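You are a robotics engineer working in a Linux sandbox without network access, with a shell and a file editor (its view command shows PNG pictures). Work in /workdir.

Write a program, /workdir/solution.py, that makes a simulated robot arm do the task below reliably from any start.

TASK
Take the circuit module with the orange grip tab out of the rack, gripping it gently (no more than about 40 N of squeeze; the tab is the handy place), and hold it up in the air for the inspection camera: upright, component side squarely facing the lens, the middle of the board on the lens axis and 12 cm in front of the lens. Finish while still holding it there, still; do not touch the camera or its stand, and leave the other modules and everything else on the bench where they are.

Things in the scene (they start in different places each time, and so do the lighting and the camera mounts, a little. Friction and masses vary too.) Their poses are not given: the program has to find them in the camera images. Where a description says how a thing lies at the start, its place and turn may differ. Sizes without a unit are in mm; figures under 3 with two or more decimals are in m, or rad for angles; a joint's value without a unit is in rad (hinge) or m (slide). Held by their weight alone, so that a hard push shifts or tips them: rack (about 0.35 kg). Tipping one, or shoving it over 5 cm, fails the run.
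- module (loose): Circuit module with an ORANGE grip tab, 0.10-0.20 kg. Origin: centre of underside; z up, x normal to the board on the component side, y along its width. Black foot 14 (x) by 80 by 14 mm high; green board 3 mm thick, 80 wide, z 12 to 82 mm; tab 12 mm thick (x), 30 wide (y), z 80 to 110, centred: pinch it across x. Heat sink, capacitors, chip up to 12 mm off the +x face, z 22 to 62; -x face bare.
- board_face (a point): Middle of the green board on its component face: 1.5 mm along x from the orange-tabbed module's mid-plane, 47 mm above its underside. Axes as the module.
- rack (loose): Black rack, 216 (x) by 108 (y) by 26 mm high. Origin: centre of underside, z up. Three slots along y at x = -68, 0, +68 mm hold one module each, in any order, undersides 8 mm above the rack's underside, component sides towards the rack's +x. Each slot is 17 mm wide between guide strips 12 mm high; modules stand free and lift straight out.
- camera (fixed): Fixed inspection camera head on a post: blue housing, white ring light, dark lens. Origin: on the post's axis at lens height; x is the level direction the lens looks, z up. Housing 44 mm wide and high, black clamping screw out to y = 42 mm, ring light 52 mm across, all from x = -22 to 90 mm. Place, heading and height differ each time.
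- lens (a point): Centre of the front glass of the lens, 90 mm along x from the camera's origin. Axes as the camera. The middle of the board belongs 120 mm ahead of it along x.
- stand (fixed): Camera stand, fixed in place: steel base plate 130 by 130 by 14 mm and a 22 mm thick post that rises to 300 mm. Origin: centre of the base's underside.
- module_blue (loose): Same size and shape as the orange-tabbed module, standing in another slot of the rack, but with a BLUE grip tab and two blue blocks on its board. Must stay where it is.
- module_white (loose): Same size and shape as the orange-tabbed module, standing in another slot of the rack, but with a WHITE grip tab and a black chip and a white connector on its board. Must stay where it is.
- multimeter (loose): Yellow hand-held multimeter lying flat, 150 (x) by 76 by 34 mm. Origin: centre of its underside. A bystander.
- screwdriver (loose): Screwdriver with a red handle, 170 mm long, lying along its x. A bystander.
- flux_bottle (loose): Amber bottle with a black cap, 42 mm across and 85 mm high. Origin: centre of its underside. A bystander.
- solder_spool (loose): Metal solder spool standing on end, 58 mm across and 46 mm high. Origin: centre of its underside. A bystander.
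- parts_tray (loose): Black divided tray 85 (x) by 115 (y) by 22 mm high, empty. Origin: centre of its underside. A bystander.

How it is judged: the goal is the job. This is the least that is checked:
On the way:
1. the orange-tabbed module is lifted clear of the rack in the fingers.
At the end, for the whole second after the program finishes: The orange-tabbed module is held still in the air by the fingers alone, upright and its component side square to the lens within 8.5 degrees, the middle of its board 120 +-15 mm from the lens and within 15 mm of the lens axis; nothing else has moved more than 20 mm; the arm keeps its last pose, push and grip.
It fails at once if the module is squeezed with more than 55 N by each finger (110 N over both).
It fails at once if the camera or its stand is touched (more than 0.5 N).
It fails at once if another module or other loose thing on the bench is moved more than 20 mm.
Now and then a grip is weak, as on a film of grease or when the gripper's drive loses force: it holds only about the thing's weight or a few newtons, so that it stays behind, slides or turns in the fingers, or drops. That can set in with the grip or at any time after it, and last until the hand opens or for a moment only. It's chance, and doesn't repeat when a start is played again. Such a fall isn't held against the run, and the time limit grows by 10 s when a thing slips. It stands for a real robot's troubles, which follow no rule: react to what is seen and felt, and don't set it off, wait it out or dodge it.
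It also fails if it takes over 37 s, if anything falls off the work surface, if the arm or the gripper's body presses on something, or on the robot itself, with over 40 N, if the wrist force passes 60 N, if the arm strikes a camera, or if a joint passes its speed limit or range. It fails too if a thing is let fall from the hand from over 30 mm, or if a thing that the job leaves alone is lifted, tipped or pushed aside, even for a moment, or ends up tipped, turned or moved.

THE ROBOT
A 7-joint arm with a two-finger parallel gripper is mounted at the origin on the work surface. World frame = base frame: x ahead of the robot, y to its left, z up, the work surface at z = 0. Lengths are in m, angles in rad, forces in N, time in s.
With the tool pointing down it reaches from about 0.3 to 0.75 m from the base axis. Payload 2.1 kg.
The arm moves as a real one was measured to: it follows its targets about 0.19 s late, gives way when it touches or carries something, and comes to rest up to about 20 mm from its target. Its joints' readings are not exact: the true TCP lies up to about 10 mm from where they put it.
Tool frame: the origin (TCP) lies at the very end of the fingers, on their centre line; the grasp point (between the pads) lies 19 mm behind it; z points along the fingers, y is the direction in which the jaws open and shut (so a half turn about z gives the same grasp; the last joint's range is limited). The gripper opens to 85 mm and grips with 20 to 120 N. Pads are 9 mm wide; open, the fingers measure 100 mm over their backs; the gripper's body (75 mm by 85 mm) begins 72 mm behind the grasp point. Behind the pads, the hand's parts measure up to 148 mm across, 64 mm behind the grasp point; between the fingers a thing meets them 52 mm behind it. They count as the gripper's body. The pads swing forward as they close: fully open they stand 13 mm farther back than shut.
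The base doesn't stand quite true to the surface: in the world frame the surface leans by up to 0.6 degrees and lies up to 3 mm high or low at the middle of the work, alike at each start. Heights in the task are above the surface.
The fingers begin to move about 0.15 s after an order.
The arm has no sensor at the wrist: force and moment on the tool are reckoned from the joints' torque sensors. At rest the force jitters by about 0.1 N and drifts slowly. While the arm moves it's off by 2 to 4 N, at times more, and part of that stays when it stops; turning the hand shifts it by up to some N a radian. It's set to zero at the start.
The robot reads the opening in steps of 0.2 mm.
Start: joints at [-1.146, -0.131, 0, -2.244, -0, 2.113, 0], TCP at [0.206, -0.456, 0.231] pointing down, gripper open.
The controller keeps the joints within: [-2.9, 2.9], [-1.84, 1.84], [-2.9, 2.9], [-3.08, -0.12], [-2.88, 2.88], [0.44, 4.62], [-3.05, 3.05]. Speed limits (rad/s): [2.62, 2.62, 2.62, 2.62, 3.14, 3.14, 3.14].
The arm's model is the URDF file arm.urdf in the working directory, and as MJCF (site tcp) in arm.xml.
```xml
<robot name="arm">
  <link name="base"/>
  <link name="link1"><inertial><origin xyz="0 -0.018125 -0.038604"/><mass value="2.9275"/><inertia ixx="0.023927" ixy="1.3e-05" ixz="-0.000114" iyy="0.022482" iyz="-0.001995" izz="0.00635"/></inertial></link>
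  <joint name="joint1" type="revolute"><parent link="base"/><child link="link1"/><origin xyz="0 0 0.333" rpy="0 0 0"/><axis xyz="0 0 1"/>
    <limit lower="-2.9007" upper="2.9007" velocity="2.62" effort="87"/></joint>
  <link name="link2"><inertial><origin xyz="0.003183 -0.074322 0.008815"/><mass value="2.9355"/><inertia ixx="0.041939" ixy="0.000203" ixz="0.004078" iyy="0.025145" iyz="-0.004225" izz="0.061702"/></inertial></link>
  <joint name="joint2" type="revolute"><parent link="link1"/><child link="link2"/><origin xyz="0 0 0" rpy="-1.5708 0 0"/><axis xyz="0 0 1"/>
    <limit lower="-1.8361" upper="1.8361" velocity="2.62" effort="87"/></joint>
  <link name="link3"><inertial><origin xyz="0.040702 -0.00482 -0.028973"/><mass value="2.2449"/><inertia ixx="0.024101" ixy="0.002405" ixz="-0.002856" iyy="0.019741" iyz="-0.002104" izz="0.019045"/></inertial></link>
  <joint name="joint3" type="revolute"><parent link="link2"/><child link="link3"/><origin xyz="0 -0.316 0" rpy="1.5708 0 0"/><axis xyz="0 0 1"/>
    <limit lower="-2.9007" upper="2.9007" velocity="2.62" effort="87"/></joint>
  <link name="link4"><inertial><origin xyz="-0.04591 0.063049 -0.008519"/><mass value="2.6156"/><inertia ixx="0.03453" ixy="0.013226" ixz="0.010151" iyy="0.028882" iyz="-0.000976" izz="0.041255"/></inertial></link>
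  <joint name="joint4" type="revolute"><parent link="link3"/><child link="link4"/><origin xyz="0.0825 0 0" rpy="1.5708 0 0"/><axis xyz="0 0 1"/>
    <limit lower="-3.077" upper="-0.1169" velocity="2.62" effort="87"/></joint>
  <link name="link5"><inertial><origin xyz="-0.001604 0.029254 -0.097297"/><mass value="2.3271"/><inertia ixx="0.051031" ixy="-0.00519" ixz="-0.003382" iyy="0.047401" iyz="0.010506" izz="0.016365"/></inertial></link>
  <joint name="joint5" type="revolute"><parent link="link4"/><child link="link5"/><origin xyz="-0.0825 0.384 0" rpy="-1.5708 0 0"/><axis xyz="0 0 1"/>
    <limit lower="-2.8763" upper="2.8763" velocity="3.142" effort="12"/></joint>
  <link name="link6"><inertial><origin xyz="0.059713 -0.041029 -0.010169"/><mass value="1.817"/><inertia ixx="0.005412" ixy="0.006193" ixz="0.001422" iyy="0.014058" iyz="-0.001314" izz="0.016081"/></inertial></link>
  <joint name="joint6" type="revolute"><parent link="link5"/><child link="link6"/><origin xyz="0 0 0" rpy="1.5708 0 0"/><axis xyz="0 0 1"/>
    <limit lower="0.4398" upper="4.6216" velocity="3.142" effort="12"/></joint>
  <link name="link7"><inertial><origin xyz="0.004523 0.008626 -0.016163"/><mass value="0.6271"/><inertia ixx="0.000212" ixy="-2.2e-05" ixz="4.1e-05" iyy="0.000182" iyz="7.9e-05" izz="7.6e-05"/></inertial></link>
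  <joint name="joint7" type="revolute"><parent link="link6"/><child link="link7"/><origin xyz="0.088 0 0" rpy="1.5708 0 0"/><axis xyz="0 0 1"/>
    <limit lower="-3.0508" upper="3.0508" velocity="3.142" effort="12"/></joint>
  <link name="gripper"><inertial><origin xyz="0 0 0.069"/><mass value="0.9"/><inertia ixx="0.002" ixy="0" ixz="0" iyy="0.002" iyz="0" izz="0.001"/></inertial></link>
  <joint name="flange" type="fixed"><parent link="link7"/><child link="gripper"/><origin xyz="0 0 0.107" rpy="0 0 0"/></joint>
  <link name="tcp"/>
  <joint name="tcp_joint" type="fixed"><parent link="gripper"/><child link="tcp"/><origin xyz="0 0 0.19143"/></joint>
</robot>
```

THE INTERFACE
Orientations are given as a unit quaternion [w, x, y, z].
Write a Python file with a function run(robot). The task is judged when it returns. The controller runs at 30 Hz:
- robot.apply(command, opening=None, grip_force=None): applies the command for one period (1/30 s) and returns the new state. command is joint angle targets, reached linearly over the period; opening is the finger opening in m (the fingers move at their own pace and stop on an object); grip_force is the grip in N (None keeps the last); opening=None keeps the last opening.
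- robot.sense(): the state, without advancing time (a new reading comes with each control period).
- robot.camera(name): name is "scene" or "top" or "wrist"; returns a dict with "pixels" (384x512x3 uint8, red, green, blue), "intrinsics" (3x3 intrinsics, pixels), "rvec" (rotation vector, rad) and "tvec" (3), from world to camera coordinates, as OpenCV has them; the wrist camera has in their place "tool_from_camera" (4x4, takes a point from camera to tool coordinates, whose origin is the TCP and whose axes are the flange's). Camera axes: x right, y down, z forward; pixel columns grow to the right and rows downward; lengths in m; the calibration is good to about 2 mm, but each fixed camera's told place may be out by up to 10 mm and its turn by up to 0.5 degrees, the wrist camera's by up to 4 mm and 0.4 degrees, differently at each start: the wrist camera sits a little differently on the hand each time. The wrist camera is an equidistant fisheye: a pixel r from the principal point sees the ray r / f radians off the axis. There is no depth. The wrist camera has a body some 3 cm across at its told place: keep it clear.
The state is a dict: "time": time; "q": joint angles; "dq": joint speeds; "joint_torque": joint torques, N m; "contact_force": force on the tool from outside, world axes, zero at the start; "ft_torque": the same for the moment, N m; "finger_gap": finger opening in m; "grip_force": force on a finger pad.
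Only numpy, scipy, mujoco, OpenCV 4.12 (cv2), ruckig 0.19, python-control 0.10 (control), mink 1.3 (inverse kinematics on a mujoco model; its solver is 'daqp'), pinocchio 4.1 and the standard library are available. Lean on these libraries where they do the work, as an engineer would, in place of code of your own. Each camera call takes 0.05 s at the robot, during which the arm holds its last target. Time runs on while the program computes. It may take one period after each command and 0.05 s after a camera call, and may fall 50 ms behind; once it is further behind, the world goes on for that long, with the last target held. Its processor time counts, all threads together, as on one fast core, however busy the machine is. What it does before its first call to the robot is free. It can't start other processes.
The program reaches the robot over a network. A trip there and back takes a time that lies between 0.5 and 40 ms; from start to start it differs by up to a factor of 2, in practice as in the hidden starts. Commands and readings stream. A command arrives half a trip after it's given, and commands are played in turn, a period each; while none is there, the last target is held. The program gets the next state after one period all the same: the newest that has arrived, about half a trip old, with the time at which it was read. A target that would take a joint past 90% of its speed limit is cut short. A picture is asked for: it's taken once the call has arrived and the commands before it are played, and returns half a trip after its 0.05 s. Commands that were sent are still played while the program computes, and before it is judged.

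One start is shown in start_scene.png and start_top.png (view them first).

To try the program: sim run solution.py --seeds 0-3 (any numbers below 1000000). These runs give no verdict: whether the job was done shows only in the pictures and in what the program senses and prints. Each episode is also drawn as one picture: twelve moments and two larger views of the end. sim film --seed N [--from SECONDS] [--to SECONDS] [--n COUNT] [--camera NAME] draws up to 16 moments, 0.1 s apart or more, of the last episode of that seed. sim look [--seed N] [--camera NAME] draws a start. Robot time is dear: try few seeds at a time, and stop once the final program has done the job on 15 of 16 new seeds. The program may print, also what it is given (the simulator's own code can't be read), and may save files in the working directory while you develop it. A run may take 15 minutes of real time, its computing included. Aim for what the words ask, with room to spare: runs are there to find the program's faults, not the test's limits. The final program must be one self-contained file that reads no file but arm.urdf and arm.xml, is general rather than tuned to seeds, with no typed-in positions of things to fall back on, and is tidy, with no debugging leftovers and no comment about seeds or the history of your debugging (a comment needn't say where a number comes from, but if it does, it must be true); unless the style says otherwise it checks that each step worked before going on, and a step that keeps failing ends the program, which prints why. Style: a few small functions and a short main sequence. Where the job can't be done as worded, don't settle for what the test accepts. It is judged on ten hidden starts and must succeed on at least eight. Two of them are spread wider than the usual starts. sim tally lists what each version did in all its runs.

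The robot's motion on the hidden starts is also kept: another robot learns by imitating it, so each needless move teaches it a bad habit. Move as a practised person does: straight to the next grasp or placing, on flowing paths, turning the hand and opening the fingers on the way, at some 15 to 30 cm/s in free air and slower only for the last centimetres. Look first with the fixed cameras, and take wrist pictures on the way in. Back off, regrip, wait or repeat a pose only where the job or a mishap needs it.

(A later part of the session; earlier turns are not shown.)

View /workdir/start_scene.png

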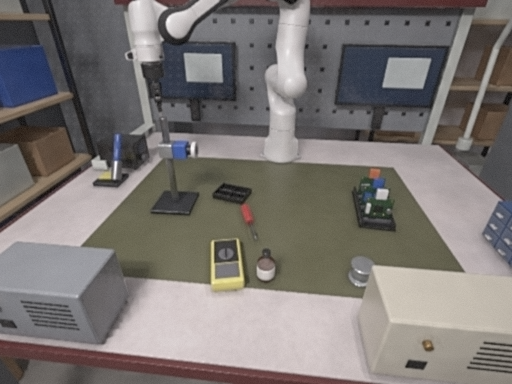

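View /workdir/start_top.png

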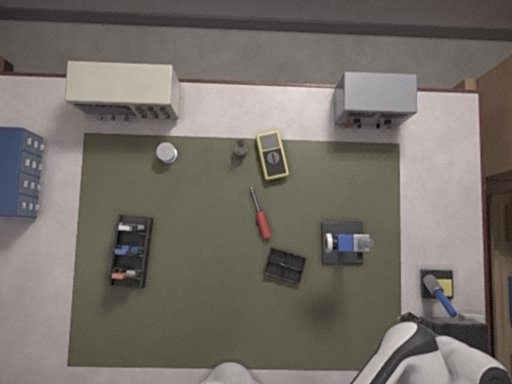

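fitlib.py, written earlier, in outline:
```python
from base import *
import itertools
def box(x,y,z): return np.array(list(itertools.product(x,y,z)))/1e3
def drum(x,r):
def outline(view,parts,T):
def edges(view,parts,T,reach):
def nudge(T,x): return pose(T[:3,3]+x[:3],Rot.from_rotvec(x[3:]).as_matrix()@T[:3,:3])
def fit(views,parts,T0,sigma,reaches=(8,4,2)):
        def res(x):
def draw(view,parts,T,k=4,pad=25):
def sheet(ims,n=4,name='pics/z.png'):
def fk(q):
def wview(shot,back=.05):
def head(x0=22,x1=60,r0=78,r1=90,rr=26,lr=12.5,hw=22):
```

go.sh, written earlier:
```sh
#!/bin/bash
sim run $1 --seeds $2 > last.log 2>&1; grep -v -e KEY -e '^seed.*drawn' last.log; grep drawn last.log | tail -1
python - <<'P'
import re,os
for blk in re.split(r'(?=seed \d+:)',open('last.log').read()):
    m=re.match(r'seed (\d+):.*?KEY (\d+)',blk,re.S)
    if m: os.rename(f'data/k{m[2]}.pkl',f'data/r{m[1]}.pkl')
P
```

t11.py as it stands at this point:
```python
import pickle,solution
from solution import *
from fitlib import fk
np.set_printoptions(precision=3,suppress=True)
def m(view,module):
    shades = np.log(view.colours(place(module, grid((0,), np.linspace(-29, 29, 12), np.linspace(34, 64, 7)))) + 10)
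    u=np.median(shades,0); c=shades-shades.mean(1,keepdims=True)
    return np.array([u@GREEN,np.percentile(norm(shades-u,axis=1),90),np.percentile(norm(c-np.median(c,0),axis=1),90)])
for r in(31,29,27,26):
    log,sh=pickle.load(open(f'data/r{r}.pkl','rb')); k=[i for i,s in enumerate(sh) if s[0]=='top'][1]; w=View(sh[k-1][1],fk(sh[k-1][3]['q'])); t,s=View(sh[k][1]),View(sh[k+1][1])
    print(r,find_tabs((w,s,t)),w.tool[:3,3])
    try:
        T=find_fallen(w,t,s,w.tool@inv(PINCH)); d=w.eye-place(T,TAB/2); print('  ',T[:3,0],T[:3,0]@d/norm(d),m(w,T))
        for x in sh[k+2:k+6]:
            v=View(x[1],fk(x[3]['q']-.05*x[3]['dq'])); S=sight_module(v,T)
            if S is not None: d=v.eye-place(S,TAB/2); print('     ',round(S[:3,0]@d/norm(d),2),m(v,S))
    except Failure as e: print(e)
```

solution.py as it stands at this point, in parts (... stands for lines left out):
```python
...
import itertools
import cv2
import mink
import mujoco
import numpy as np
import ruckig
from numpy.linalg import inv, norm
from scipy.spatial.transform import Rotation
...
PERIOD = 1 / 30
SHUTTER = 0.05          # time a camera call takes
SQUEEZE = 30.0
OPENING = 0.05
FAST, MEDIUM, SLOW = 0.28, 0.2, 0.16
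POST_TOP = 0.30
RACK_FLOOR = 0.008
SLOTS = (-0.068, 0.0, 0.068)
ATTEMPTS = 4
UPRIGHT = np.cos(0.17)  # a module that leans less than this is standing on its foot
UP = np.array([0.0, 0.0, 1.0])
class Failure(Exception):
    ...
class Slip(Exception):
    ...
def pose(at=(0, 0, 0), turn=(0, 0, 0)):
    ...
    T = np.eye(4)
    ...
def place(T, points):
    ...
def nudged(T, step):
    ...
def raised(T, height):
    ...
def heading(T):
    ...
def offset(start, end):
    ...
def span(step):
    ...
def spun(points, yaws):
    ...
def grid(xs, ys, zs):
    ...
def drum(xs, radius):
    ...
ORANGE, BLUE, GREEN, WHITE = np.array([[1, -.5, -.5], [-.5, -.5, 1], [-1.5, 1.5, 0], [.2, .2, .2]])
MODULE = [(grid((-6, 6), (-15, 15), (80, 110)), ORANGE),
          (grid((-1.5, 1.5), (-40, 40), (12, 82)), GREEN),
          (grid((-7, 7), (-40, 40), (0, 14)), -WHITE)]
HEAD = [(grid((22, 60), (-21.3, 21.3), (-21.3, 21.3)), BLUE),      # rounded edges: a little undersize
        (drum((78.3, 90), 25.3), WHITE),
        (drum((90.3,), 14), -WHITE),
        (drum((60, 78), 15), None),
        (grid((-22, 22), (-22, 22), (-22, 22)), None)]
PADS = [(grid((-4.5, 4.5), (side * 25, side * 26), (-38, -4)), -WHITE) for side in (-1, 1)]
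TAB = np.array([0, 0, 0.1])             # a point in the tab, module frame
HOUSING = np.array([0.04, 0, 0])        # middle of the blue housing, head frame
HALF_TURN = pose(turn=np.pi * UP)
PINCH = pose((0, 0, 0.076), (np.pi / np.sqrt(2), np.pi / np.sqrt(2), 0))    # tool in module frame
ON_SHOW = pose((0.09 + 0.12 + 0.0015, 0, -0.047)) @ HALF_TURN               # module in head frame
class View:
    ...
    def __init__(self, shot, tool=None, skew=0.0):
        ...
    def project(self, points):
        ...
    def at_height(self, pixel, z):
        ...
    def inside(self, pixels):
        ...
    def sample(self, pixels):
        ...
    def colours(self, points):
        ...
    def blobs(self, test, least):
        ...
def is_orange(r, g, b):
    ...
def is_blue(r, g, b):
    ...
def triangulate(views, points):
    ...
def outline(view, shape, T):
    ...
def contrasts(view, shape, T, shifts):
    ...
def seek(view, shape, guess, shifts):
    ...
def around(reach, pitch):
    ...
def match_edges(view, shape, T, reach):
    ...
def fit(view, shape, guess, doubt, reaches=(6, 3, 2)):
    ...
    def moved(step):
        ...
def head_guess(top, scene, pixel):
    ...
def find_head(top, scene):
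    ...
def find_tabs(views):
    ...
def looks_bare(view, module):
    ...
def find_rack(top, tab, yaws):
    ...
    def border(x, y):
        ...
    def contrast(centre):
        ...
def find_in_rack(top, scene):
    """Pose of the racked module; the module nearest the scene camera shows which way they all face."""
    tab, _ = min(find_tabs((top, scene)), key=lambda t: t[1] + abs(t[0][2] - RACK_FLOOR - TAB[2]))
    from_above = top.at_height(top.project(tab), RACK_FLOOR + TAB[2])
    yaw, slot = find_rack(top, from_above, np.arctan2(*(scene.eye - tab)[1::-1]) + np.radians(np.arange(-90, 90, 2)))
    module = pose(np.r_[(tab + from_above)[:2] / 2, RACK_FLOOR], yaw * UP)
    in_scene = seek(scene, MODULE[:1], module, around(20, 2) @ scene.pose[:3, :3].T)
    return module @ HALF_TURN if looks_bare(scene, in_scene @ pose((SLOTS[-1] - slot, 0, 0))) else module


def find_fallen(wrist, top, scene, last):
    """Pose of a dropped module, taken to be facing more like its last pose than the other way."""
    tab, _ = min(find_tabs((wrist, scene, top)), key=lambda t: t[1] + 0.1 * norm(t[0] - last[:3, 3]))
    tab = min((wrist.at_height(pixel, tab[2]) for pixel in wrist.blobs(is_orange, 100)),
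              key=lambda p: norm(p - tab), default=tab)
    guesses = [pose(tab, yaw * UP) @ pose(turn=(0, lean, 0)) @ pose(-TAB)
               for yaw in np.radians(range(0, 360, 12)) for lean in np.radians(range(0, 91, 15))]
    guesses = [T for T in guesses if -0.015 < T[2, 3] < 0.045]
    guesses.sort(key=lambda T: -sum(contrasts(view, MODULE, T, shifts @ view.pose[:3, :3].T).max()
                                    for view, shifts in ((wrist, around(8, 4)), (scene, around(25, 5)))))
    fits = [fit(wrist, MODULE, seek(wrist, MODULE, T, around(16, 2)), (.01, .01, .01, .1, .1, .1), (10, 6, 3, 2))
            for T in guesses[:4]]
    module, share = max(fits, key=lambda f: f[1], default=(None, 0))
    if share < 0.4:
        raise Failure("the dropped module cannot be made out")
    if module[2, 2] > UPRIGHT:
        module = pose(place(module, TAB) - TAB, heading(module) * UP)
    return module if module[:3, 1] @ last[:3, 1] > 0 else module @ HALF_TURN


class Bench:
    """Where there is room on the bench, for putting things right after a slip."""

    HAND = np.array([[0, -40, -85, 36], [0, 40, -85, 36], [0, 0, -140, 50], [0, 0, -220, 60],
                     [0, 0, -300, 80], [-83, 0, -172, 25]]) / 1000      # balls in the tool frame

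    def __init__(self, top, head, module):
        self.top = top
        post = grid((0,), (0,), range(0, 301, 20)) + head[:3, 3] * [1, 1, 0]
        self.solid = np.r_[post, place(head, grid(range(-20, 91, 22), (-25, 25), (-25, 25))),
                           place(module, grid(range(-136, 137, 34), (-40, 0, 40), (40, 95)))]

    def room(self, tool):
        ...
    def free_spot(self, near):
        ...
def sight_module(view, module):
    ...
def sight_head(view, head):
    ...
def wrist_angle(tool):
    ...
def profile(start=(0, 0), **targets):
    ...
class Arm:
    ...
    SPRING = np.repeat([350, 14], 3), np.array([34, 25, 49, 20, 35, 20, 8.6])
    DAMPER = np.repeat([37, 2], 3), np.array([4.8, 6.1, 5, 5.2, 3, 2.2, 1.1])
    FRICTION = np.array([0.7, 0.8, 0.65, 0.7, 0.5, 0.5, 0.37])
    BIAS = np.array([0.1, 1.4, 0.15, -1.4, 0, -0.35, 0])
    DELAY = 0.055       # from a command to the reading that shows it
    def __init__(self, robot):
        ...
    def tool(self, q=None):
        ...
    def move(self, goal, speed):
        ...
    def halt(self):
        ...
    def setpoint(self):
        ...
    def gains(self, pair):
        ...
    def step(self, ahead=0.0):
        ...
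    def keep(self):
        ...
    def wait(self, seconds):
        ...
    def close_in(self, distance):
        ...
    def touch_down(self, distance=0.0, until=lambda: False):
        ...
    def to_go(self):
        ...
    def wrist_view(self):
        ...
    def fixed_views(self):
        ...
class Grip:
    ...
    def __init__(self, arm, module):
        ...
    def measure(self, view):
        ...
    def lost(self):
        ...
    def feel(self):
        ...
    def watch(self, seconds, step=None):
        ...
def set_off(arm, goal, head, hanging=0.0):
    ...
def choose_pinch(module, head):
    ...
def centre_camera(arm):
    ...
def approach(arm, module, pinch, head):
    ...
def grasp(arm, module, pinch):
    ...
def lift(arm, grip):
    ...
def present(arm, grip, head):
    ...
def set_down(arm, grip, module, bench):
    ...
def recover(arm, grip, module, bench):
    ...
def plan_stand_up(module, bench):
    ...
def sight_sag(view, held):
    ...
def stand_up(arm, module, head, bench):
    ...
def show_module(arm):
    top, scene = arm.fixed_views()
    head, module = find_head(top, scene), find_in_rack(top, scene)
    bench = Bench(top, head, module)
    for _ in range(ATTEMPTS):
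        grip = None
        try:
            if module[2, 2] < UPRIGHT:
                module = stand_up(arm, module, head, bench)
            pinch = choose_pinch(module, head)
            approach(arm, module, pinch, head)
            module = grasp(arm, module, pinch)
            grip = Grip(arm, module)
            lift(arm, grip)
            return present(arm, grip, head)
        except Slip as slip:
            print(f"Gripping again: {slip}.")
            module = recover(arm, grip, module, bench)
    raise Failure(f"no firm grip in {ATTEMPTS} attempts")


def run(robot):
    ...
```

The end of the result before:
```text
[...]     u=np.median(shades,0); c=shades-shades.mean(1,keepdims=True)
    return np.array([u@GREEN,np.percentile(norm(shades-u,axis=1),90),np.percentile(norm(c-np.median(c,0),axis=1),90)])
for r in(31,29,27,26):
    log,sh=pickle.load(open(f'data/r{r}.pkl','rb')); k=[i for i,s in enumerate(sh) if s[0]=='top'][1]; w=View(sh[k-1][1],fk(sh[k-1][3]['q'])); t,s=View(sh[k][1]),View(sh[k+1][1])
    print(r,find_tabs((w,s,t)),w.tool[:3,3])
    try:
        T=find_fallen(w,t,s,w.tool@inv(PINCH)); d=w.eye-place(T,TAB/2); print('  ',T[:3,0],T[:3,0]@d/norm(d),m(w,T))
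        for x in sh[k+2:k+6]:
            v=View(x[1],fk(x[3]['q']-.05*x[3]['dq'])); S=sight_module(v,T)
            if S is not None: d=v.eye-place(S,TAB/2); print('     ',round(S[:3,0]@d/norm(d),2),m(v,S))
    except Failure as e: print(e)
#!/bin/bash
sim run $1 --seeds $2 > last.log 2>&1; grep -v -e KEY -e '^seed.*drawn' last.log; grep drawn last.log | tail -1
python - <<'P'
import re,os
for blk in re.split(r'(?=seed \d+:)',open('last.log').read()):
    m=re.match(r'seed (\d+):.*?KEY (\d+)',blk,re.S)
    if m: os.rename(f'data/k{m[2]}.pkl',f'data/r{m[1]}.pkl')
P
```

```bash
cd /workdir && python - <<'P'
s=open('solution.py').read()
a=s.index('def find_fallen'); b=s.index('class Bench')
new='''def fit_fallen(wrist, scene, tab):
    """The pose, standing, leaning or lying, that best explains a tab at this place, and its share."""
    tab = min((wrist.at_height(pixel, tab[2]) for pixel in wrist.blobs(is_orange, 100)),
              key=lambda p: norm(p - tab), default=tab)
    guesses = [pose(tab, yaw * UP) @ pose(turn=(0, lean, 0)) @ pose(-TAB)
               for yaw in np.radians(range(0, 360, 12)) for lean in np.radians(range(0, 91, 15))]
    guesses = [T for T in guesses if -0.015 < T[2, 3] < 0.045]
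    guesses.sort(key=lambda T: -sum(contrasts(view, MODULE, T, shifts @ view.pose[:3, :3].T).max()
                                    for view, shifts in ((wrist, around(8, 4)), (scene, around(25, 5)))))
    fits = [fit(wrist, MODULE, seek(wrist, MODULE, T, around(16, 2)), (.01, .01, .01, .1, .1, .1), (10, 6, 3, 2))
            for T in guesses[:4]]
    return max(fits, key=lambda f: f[1], default=(None, 0))


def find_fallen(wrist, top, scene, last):
    """Pose of a dropped module; seen edge-on, it is taken to be facing much as in its last pose."""
    tabs = []
    for tab, _ in sorted(find_tabs((wrist, scene, top)), key=lambda t: t[1] + 0.1 * norm(t[0] - last[:3, 3])):
        if all(norm(tab - other) > 0.03 for other in tabs):
            tabs.append(tab)
    fits = (fit_fallen(wrist, scene, tab) for tab in tabs[:4])
    module = next((T for T, share in fits if share > 0.4), None)
    if module is None:
        raise Failure("the dropped module cannot be made out")
    if module[2, 2] > UPRIGHT:
        module = pose(place(module, TAB) - TAB, heading(module) * UP)
    eye = place(inv(module), wrist.eye) - TAB / 2
    if abs(eye[0]) > 0.6 * norm(eye):
        return module if looks_bare(wrist, module) == (eye[0] < 0) else module @ HALF_TURN
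    return module if module[:3, 1] @ last[:3, 1] > 0 else module @ HALF_TURN


'''
open('solution.py','w').write(s[:a]+new+s[b:])
P
time python t11.py; cat w_c.py | head -60; ls data | grep '^r' | tr '\n' ' '
```

```text
31 [(array([ 0.422, -0.13 ,  0.022]), np.float64(0.0010828205785015444)), (array([ 0.43 , -0.144,  0.028]), np.float64(0.030039386190479207)), (array([0.58 , 0.009, 0.023]), np.float64(0.005991583953083914)), (array([ 0.569, -0.1  ,  0.123]), np.float64(0.005988840609575575)), (array([ 0.6  ,  0.021, -0.018]), np.float64(0.00025407772240569593)), (array([0.592, 0.015, 0.036]), np.float64(0.006143210316206895))] [ 0.464 -0.097  0.244]
   [-0.008  0.068 -0.998] -0.8804879391254047 [0.403 0.032 0.008]
      -0.88 [0.401 0.031 0.007]
import sys; sys.path.insert(0,'/workdir')
import weak
def run(robot): weak.go(robot,1.3,.0125,False,99)
r0.pkl r1.pkl r10.pkl r101.pkl r109.pkl r11.pkl r12.pkl r125.pkl r128.pkl r13.pkl r14.pkl r15.pkl r16.pkl r17.pkl r18.pkl r19.pkl r2.pkl r20.pkl r21.pkl r22.pkl r23.pkl r24.pkl r25.pkl r26.pkl r27.pkl r28.pkl r29.pkl r3.pkl r30.pkl r31.pkl r4.pkl r5.pkl r7.pkl r9.pkl 
Traceback (most recent call last):
  File "/workdir/t11.py", line 15, in <module>
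    v=View(x[1],fk(x[3]['q']-.05*x[3]['dq'])); S=sight_module(v,T)
  File "/workdir/solution.py", line 121, in __init__
    else tool @ pose((0, skew, 0)) @ shot["tool_from_camera"])
                                     ~~~~^^^^^^^^^^^^^^^^^^^^
KeyError: 'tool_from_camera'

real	0m1.005s
user	0m1.511s
sys	0m0.074s
```

```bash
cd /workdir && sed -i 's/for x in sh\[k+2:k+6\]:/for x in [y for y in sh[k+2:k+6] if y[0]=="wrist"]:/' t11.py && python t11.py | cut -c1-150
cat > t12.py <<'P'
import pickle
from solution import *
from fitlib import fk
np.set_printoptions(precision=2,suppress=True)
for r in (101,109,125,128,22,23,24,25,26,27,28,29,30,31):
    log,sh=pickle.load(open(f'data/r{r}.pkl','rb'))
    t,s=View(sh[0][1]),View(sh[1][1]); M=find_in_rack(t,s); out=[]
    for x in sh[2:9]:
        if x[0]!='wrist': continue
        v=View(x[1],fk(x[3]['q']-.05*x[3]['dq'])); S=sight_module(v,M)
        if S is None: continue
        e=place(inv(S),v.eye)-TAB/2; out.append((round(e[0]/norm(e),2),bool(looks_bare(v,S))))
    print(r,[(float(a),b) for a,b in out])
P
python t12.py
```

```bash
cd /workdir && cat weak.py; ./go.sh w_c.py 31
```

```text
31 [(array([ 0.422, -0.13 ,  0.022]), np.float64(0.0010828205785015444)), (array([ 0.43 , -0.144,  0.028]), np.float64(0.030039386190479207)), (array(
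   [-0.008  0.068 -0.998] -0.8804879391254047 [0.403 0.032 0.008]
      -0.88 [0.401 0.031 0.007]
29 [(array([ 0.467, -0.234,  0.03 ]), np.float64(0.007418831039356735)), (array([ 0.6  , -0.008,  0.006]), np.float64(0.0036827042353736626)), (array(
   [-0.132 -0.099 -0.986] -0.9713062076484318 [0.238 0.148 0.027]
      -0.87 [0.25  0.156 0.027]
      -0.75 [0.264 0.157 0.032]
      -0.71 [0.256 0.168 0.036]
      -0.72 [0.263 0.155 0.035]
27 [(array([ 0.439, -0.042,  0.011]), np.float64(0.009823870104351975)), (array([ 0.442, -0.046,  0.008]), np.float64(0.006477989794595485)), (array([
   [ 0.058 -0.007 -0.998] -0.9984545153200243 [0.33  0.079 0.02 ]
      -0.99 [0.326 0.079 0.019]
      -0.74 [0.422 0.068 0.013]
      -0.59 [0.416 0.056 0.011]
      -0.54 [0.404 0.053 0.011]
26 [(array([0.633, 0.28 , 0.109]), np.float64(0.004748112534302872)), (array([ 0.475, -0.061,  0.007]), np.float64(0.001803626296278491)), (array([0.6
   [ 0.945  0.129 -0.301] -0.33875278556101274 [0.397 0.131 0.136]
      -0.35 [0.424 0.142 0.149]
      -0.43 [0.514 0.144 0.024]
      -0.42 [0.491 0.151 0.028]
      -0.42 [0.487 0.126 0.022]
101 [(-0.16, False), (-0.05, False), (0.02, False), (-0.0, False), (-0.01, False), (-0.01, False)]
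109 [(-0.12, False), (-0.06, False), (0.01, False), (0.02, False), (0.01, False), (0.01, False)]
125 [(-0.15, False), (-0.06, False), (-0.0, False), (0.01, False), (-0.0, False), (-0.0, False)]
128 [(-0.11, False), (-0.04, False), (0.01, False), (0.01, False), (0.0, False), (0.0, False)]
22 [(-0.16, False), (-0.04, False), (0.0, False), (-0.0, False), (-0.01, False), (-0.01, False)]
23 [(-0.1, False), (-0.03, False), (0.0, False), (-0.0, False), (-0.0, False), (-0.0, False)]
24 [(-0.16, False), (-0.08, False), (-0.03, False), (-0.01, False), (-0.02, False), (-0.02, False)]
25 [(-0.16, False), (-0.09, False), (-0.03, False), (-0.0, False), (-0.02, False), (-0.02, False)]
26 [(-0.21, False), (-0.1, False), (-0.01, False), (0.02, False), (-0.02, False), (-0.02, False)]
27 [(-0.08, False), (-0.02, False), (0.01, False), (0.0, False), (0.0, False), (0.0, False)]
28 [(-0.14, False), (-0.08, False), (-0.03, False), (-0.0, False), (-0.02, False), (-0.02, False)]
29 [(-0.13, False), (-0.07, False), (-0.01, False), (0.0, False), (-0.0, False), (-0.01, False)]
30 [(-0.35, False), (-0.18, False), (-0.09, False), (-0.01, False), (0.01, False), (-0.01, False), (-0.01, False)]
31 [(-0.11, False), (-0.02, False), (0.01, False), (0.01, False), (0.0, False), (0.0, False)]
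```

```text
import sys; sys.path.insert(0,'/workdir')
import rec, solution, dev
class Weak:
    def __init__(s,r,after,gap,grease,span): s.r=r; s.t0=None; s.done=False; s.a=(after,gap,grease,span); s.on=False; s.log=r.log
    def fix(s,st):
        if s.on and s.a[2] and st['finger_gap']>.007: st=dict(st,grip_force=31.)
        return st
    def sense(s): return s.fix(s.r.sense())
    def camera(s,n): return s.r.camera(n)
    def apply(s,q,o=None,f=None):
        st=s.r.sense()
        if s.t0 is None and st['grip_force']>20: s.t0=st['time']
        if s.t0 and (o or st['time']>s.t0+s.a[0]+s.a[3]): s.done=True
        s.on=bool(s.t0 and not s.done and st['time']>s.t0+s.a[0])
        if s.on:
            s.n=getattr(s,'n',0)+1
            if s.n==1: print('>>> weak at',round(st['time'],2))
            o=s.a[1] if s.n<14 or s.a[1]<.0121 else 0
        return s.fix(s.r.apply(q,o,f))
def go(robot,*a): rec.record(robot,lambda r:dev.job(Weak(r,*a)))
seed 31: ran (13.53 s, 0.47 s of it while the program computed)
  peaks (forces smoothed over 0.04 s; joint_speed as a share of its limit): {'wrist_N': 3.53, 'joint_speed': 0.41}
  printed:
    >>> weak at 5.76
    Gripping again: the fingers have lost their force.
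    Gripping again: the tab is not where it was expected.
    Stopped: there is no room for the hand where the module has fallen.
1 run
seed 31 drawn, picture: /workdir/pics/film_112_31.png
```

View /workdir/pics/film_112_31.png

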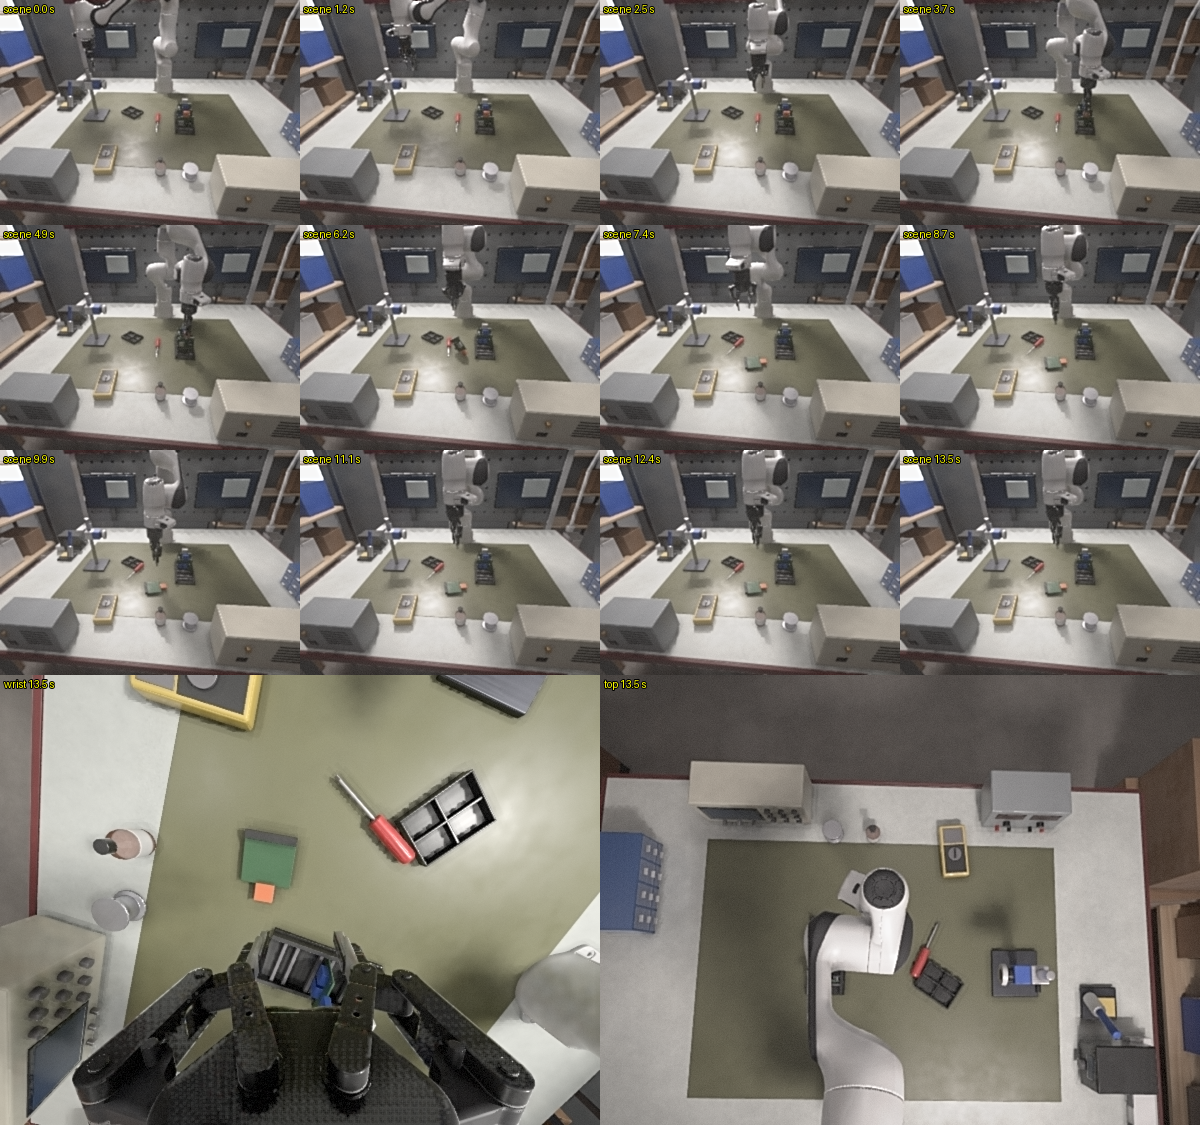

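```bash
cd /workdir && cat > t13.py <<'P'
import pickle,time
from solution import *
from fitlib import fk
np.set_printoptions(precision=3,suppress=True)
log,sh=pickle.load(open('data/r31.pkl','rb'))
t0,s0=View(sh[0][1]),View(sh[1][1]); H,M=find_head(t0,s0),find_in_rack(t0,s0); B=Bench(t0,H,M); print(M[:3,3],M[:3,0])
for k in [i for i,s in enumerate(sh) if s[0]=='top'][1:]:
    w=View(sh[k-1][1],fk(sh[k-1][3]['q'])); t,s=View(sh[k][1]),View(sh[k+1][1])
    for tab,miss in find_tabs((w,s,t)):
        a=time.time(); T,sr=fit_fallen(w,s,tab); print(k,tab,round(miss,3),round(sr,2),None if T is None else T[:3,2],round(time.time()-a,2))
    T=find_fallen(w,t,s,w.tool@inv(PINCH))
    print(T)
    up=T[2,:3]; lean=np.arctan2(up[0],up[2])
    for share in (.5,.7,.85):
      for flip in (np.eye(4),HALF_TURN):
        p=pose((0,0,.097),(0,np.pi+share*lean,0))@pose((0,0,.005))@flip
        print(share,[round(B.room(raised(T@p,h)),3) for h in (0,.06,.12)],wrist_angle(T@p))
P
python t13.py
```

```text
[0.519 0.125 0.008] [ 0.999 -0.044  0.   ]
15 [ 0.426 -0.133  0.026] 0.017 0.25 [0.592 0.806 0.007] 0.15
15 [0.58  0.009 0.022] 0.006 0.8 [-0.236  0.963  0.128] 0.16
15 [ 0.568 -0.098  0.124] 0.002 0.39 [-0.075 -0.084  0.994] 0.2
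15 [ 0.6    0.019 -0.017] 0.0 0 None 0.01
15 [0.593 0.014 0.034] 0.005 0.74 [-0.236  0.963  0.127] 0.16
[[-0.028 -0.971 -0.236  0.604]
 [ 0.124 -0.238  0.963 -0.086]
 [-0.992 -0.002  0.127  0.01 ]
 [ 0.     0.     0.     1.   ]]
0.5 [np.float64(-0.026), np.float64(0.007), np.float64(0.065)] 1.3398649050958102
0.5 [np.float64(-0.026), np.float64(0.007), np.float64(0.065)] -1.8017277484939829
0.7 [np.float64(-0.003), np.float64(0.025), np.float64(0.08)] 1.3409972696134336
0.7 [np.float64(-0.003), np.float64(0.025), np.float64(0.08)] -1.8005953839763598
0.85 [np.float64(0.011), np.float64(0.038), np.float64(0.091)] 1.3421987876392327
0.85 [np.float64(0.011), np.float64(0.038), np.float64(0.091)] -1.7993938659505606
23 [ 0.427 -0.136  0.024] 0.02 0.31 [0.32  0.857 0.403] 0.16
23 [0.582 0.006 0.023] 0.011 0.88 [-0.185  0.961  0.205] 0.16
23 [ 0.443 -0.134  0.065] 0.016 0.31 [0.327 0.786 0.525] 0.23
23 [ 0.443 -0.126  0.036] 0.005 0.31 [0.301 0.853 0.427] 0.22
[[ 0.004 -0.983 -0.185  0.601]
 [ 0.21  -0.18   0.961 -0.092]
 [-0.978 -0.043  0.205  0.004]
 [ 0.     0.     0.     1.   ]]
0.5 [np.float64(-0.022), np.float64(0.015), np.float64(0.072)] 1.4219952891997831
0.5 [np.float64(-0.022), np.float64(0.015), np.float64(0.072)] -1.71959736439001
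0.7 [np.float64(0.006), np.float64(0.034), np.float64(0.087)] 1.4076231851231773
0.7 [np.float64(0.006), np.float64(0.034), np.float64(0.087)] -1.7339694684666158
0.85 [np.float64(0.021), np.float64(0.047), np.float64(0.098)] 1.399492469864743
0.85 [np.float64(0.021), np.float64(0.047), np.float64(0.098)] -1.7421001837250503
26 [ 0.428 -0.135  0.027] 0.021 0.31 [0.321 0.854 0.41 ] 0.15
26 [0.583 0.007 0.023] 0.011 0.89 [-0.188  0.96   0.207] 0.16
26 [ 0.443 -0.134  0.065] 0.016 0.32 [0.485 0.719 0.497] 0.21
26 [ 0.443 -0.125  0.038] 0.007 0.34 [0.293 0.848 0.441] 0.21
[[ 0.007 -0.982 -0.188  0.602]
 [ 0.212 -0.182  0.96  -0.092]
 [-0.977 -0.047  0.207  0.004]
 [ 0.     0.     0.     1.   ]]
0.5 [np.float64(-0.022), np.float64(0.015), np.float64(0.072)] 1.4227449280380284
0.5 [np.float64(-0.022), np.float64(0.015), np.float64(0.072)] -1.718847725551765
0.7 [np.float64(0.006), np.float64(0.034), np.float64(0.088)] 1.4071297387764803
0.7 [np.float64(0.006), np.float64(0.034), np.float64(0.088)] -1.734462914813313
0.85 [np.float64(0.021), np.float64(0.047), np.float64(0.098)] 1.398244823777759
0.85 [np.float64(0.021), np.float64(0.047), np.float64(0.098)] -1.7433478298120348
```

```bash
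cd /workdir && python - <<'P'
s=open('solution.py').read()
def rep(a,b):
    global s
    assert s.count(a)==1,a
    s=s.replace(a,b)
rep('''    fits = (fit_fallen(wrist, scene, tab) for tab in tabs[:4])
    module = next((T for T, share in fits if share > 0.4), None)
    if module is None:
''','''    module, share = max((fit_fallen(wrist, scene, tab) for tab in tabs[:4]), key=lambda f: f[1])
    if share < 0.4:
''')
rep('''"""Pose of the racked module; the module nearest the scene camera shows which way they all face."""''','''"""Poses of the racked module and the rack; the module nearest the scene camera shows how they face."""''')
rep('''    return module @ HALF_TURN if looks_bare(scene, in_scene @ pose((SLOTS[-1] - slot, 0, 0))) else module
''','''    rack = module @ pose((-slot, 0, -RACK_FLOOR))
    return module @ HALF_TURN if looks_bare(scene, in_scene @ pose((SLOTS[-1] - slot, 0, 0))) else module, rack
''')
rep('def __init__(self, top, head, module):','def __init__(self, top, head, rack):')
rep('''                           place(module, grid(range(-136, 137, 34), (-40, 0, 40), (40, 95)))]''','''                           place(rack, grid(range(-108, 109, 36), (-54, 0, 54), (26,))),
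                           place(rack, grid(range(-68, 69, 34), (-40, 0, 40), (60, 100)))]''')
rep('''    head, module = find_head(top, scene), find_in_rack(top, scene)
    bench = Bench(top, head, module)
''','''    head = find_head(top, scene)
    module, rack = find_in_rack(top, scene)
    bench = Bench(top, head, rack)
''')
open('solution.py','w').write(s)
P
sed -i 's/H,M=find_head(t0,s0),find_in_rack(t0,s0); B=Bench(t0,H,M)/H=find_head(t0,s0); M,R=find_in_rack(t0,s0); B=Bench(t0,H,R)/' t13.py; python t13.py | grep -e '^0\.' ; cat dev.py; awk 'length>120' solution.py
```

```text
0.5 [np.float64(-0.003), np.float64(0.021), np.float64(0.073)] 1.3398649050958102
0.5 [np.float64(-0.001), np.float64(0.021), np.float64(0.073)] -1.8017277484939829
0.7 [np.float64(0.021), np.float64(0.043), np.float64(0.092)] 1.3409972696134336
0.7 [np.float64(0.021), np.float64(0.043), np.float64(0.092)] -1.8005953839763598
0.85 [np.float64(0.038), np.float64(0.059), np.float64(0.105)] 1.3421987876392327
0.85 [np.float64(0.038), np.float64(0.059), np.float64(0.105)] -1.7993938659505606
0.5 [np.float64(0.003), np.float64(0.027), np.float64(0.077)] 1.4219952891997831
0.5 [np.float64(0.004), np.float64(0.027), np.float64(0.077)] -1.71959736439001
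0.7 [np.float64(0.027), np.float64(0.048), np.float64(0.095)] 1.4076231851231773
0.7 [np.float64(0.027), np.float64(0.048), np.float64(0.095)] -1.7339694684666158
0.85 [np.float64(0.042), np.float64(0.063), np.float64(0.108)] 1.399492469864743
0.85 [np.float64(0.042), np.float64(0.063), np.float64(0.108)] -1.7421001837250503
0.5 [np.float64(0.003), np.float64(0.027), np.float64(0.077)] 1.4227449280380284
0.5 [np.float64(0.004), np.float64(0.027), np.float64(0.077)] -1.718847725551765
0.7 [np.float64(0.027), np.float64(0.048), np.float64(0.096)] 1.4071297387764803
0.7 [np.float64(0.027), np.float64(0.048), np.float64(0.096)] -1.734462914813313
0.85 [np.float64(0.042), np.float64(0.063), np.float64(0.108)] 1.398244823777759
0.85 [np.float64(0.042), np.float64(0.063), np.float64(0.108)] -1.7433478298120348
import sys; sys.path.insert(0,'/workdir')
import rec, solution
def job(r):
    solution.run(r)
    for _ in range(30): r.apply(r.log[-1][0])
    for n in('wrist','top','scene'): r.camera(n)
def run(robot): rec.record(robot,job)
```

```bash
cd /workdir && python - <<'P'
s=open('solution.py').read()
a='''    return module @ HALF_TURN if looks_bare(scene, in_scene @ pose((SLOTS[-1] - slot, 0, 0))) else module, rack
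'''
b='''    if looks_bare(scene, in_scene @ pose((SLOTS[-1] - slot, 0, 0))):
        module = module @ HALF_TURN
    return module, rack
'''
assert a in s
open('solution.py','w').write(s.replace(a,b))
P
./go.sh w_c.py 31
```

```text
seed 31: ran (25.57 s, 0.61 s of it while the program computed)
  peaks (forces smoothed over 0.04 s; joint_speed as a share of its limit): {'wrist_N': 6.41, 'joint_speed': 0.7}
  printed:
    >>> weak at 5.76
    Gripping again: the fingers have lost their force.
    Holding the module 1.0 mm and 0.7 degrees from its place, with 31 N.
1 run
seed 31 drawn, picture: /workdir/pics/film_113_31.png
```

View /workdir/pics/film_113_31.png

```bash
cd /workdir && cp solution.py v6.py && sim run solution.py --seeds 6000-6007 > f2.log 2>&1; cat f2.log
```

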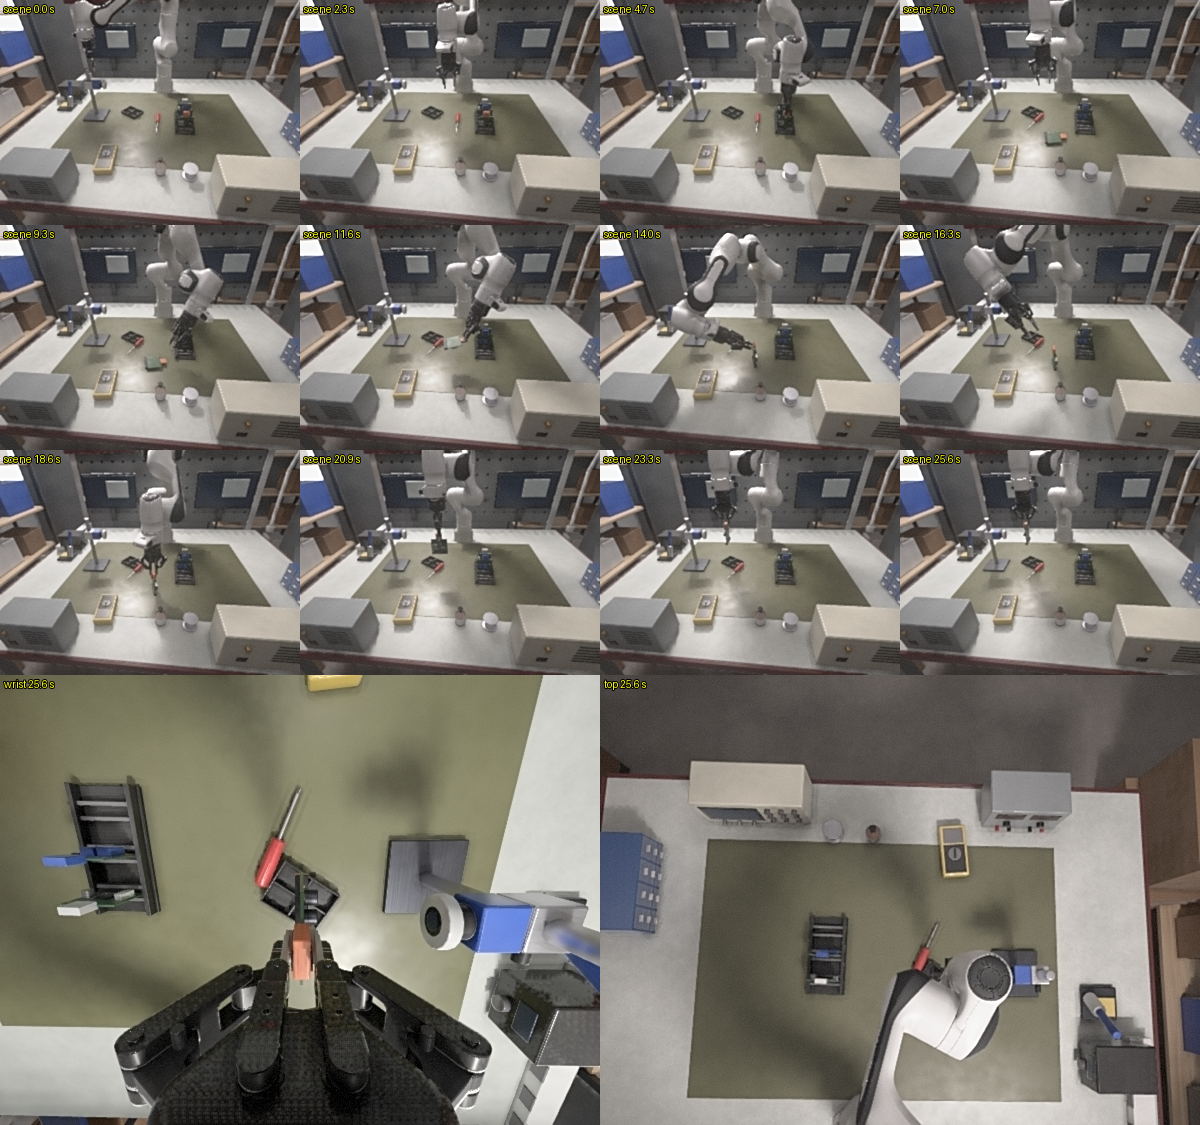

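```text
seed 6000: ran (12.13 s)
  peaks (forces smoothed over 0.04 s; joint_speed as a share of its limit): {'wrist_N': 3.47, 'joint_speed': 0.29}
  printed:
    Gripping again: the fingers have lost their force.
    Holding the module 2.5 mm and 1.3 degrees from its place, with 31 N.
seed 6001: ran (9.72 s)
  peaks (forces smoothed over 0.04 s; joint_speed as a share of its limit): {'wrist_N': 3.1, 'joint_speed': 0.3}
  printed:
    Holding the module 2.5 mm and 0.1 degrees from its place, with 32 N.
seed 6002: ran (10.97 s)
  peaks (forces smoothed over 0.04 s; joint_speed as a share of its limit): {'wrist_N': 2.67, 'joint_speed': 0.42}
  printed:
    Holding the module 1.5 mm and 0.0 degrees from its place, with 32 N.
seed 6003: ran (9.8 s, 0.07 s of it while the program computed)
  peaks (forces smoothed over 0.04 s; joint_speed as a share of its limit): {'wrist_N': 2.53, 'joint_speed': 0.28}
  printed:
    Holding the module 1.7 mm and 0.2 degrees from its place, with 32 N.
seed 6004: ran (9.35 s)
  peaks (forces smoothed over 0.04 s; joint_speed as a share of its limit): {'wrist_N': 3.5, 'joint_speed': 0.32}
  printed:
    Holding the module 1.6 mm and 0.3 degrees from its place, with 31 N.
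seed 6005: ran (9.49 s, 0.06 s of it while the program computed)
  peaks (forces smoothed over 0.04 s; joint_speed as a share of its limit): {'wrist_N': 2.87, 'joint_speed': 0.31}
  printed:
    Holding the module 2.4 mm and 1.1 degrees from its place, with 21 N.
seed 6006: ran (10.14 s)
  peaks (forces smoothed over 0.04 s; joint_speed as a share of its limit): {'wrist_N': 2.6, 'joint_speed': 0.33}
  printed:
    Holding the module 2.8 mm and 0.8 degrees from its place, with 31 N.
seed 6007: ran (9.75 s)
  peaks (forces smoothed over 0.04 s; joint_speed as a share of its limit): {'wrist_N': 3.32, 'joint_speed': 0.28}
  printed:
    Holding the module 3.3 mm and 0.8 degrees from its place, with 31 N.
seed 6000 drawn, picture: /workdir/pics/film_121_6000.png
seed 6001 drawn, picture: /workdir/pics/film_121_6001.png
seed 6002 drawn, picture: /workdir/pics/film_121_6002.png
seed 6003 drawn, picture: /workdir/pics/film_121_6003.png
seed 6004 drawn, picture: /workdir/pics/film_121_6004.png
seed 6005 drawn, picture: /workdir/pics/film_121_6005.png
seed 6006 drawn, picture: /workdir/pics/film_121_6006.png
seed 6007 drawn, picture: /workdir/pics/film_121_6007.png
8 run
```

View /workdir/pics/film_121_6005.png

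View /workdir/pics/film_121_6000.png

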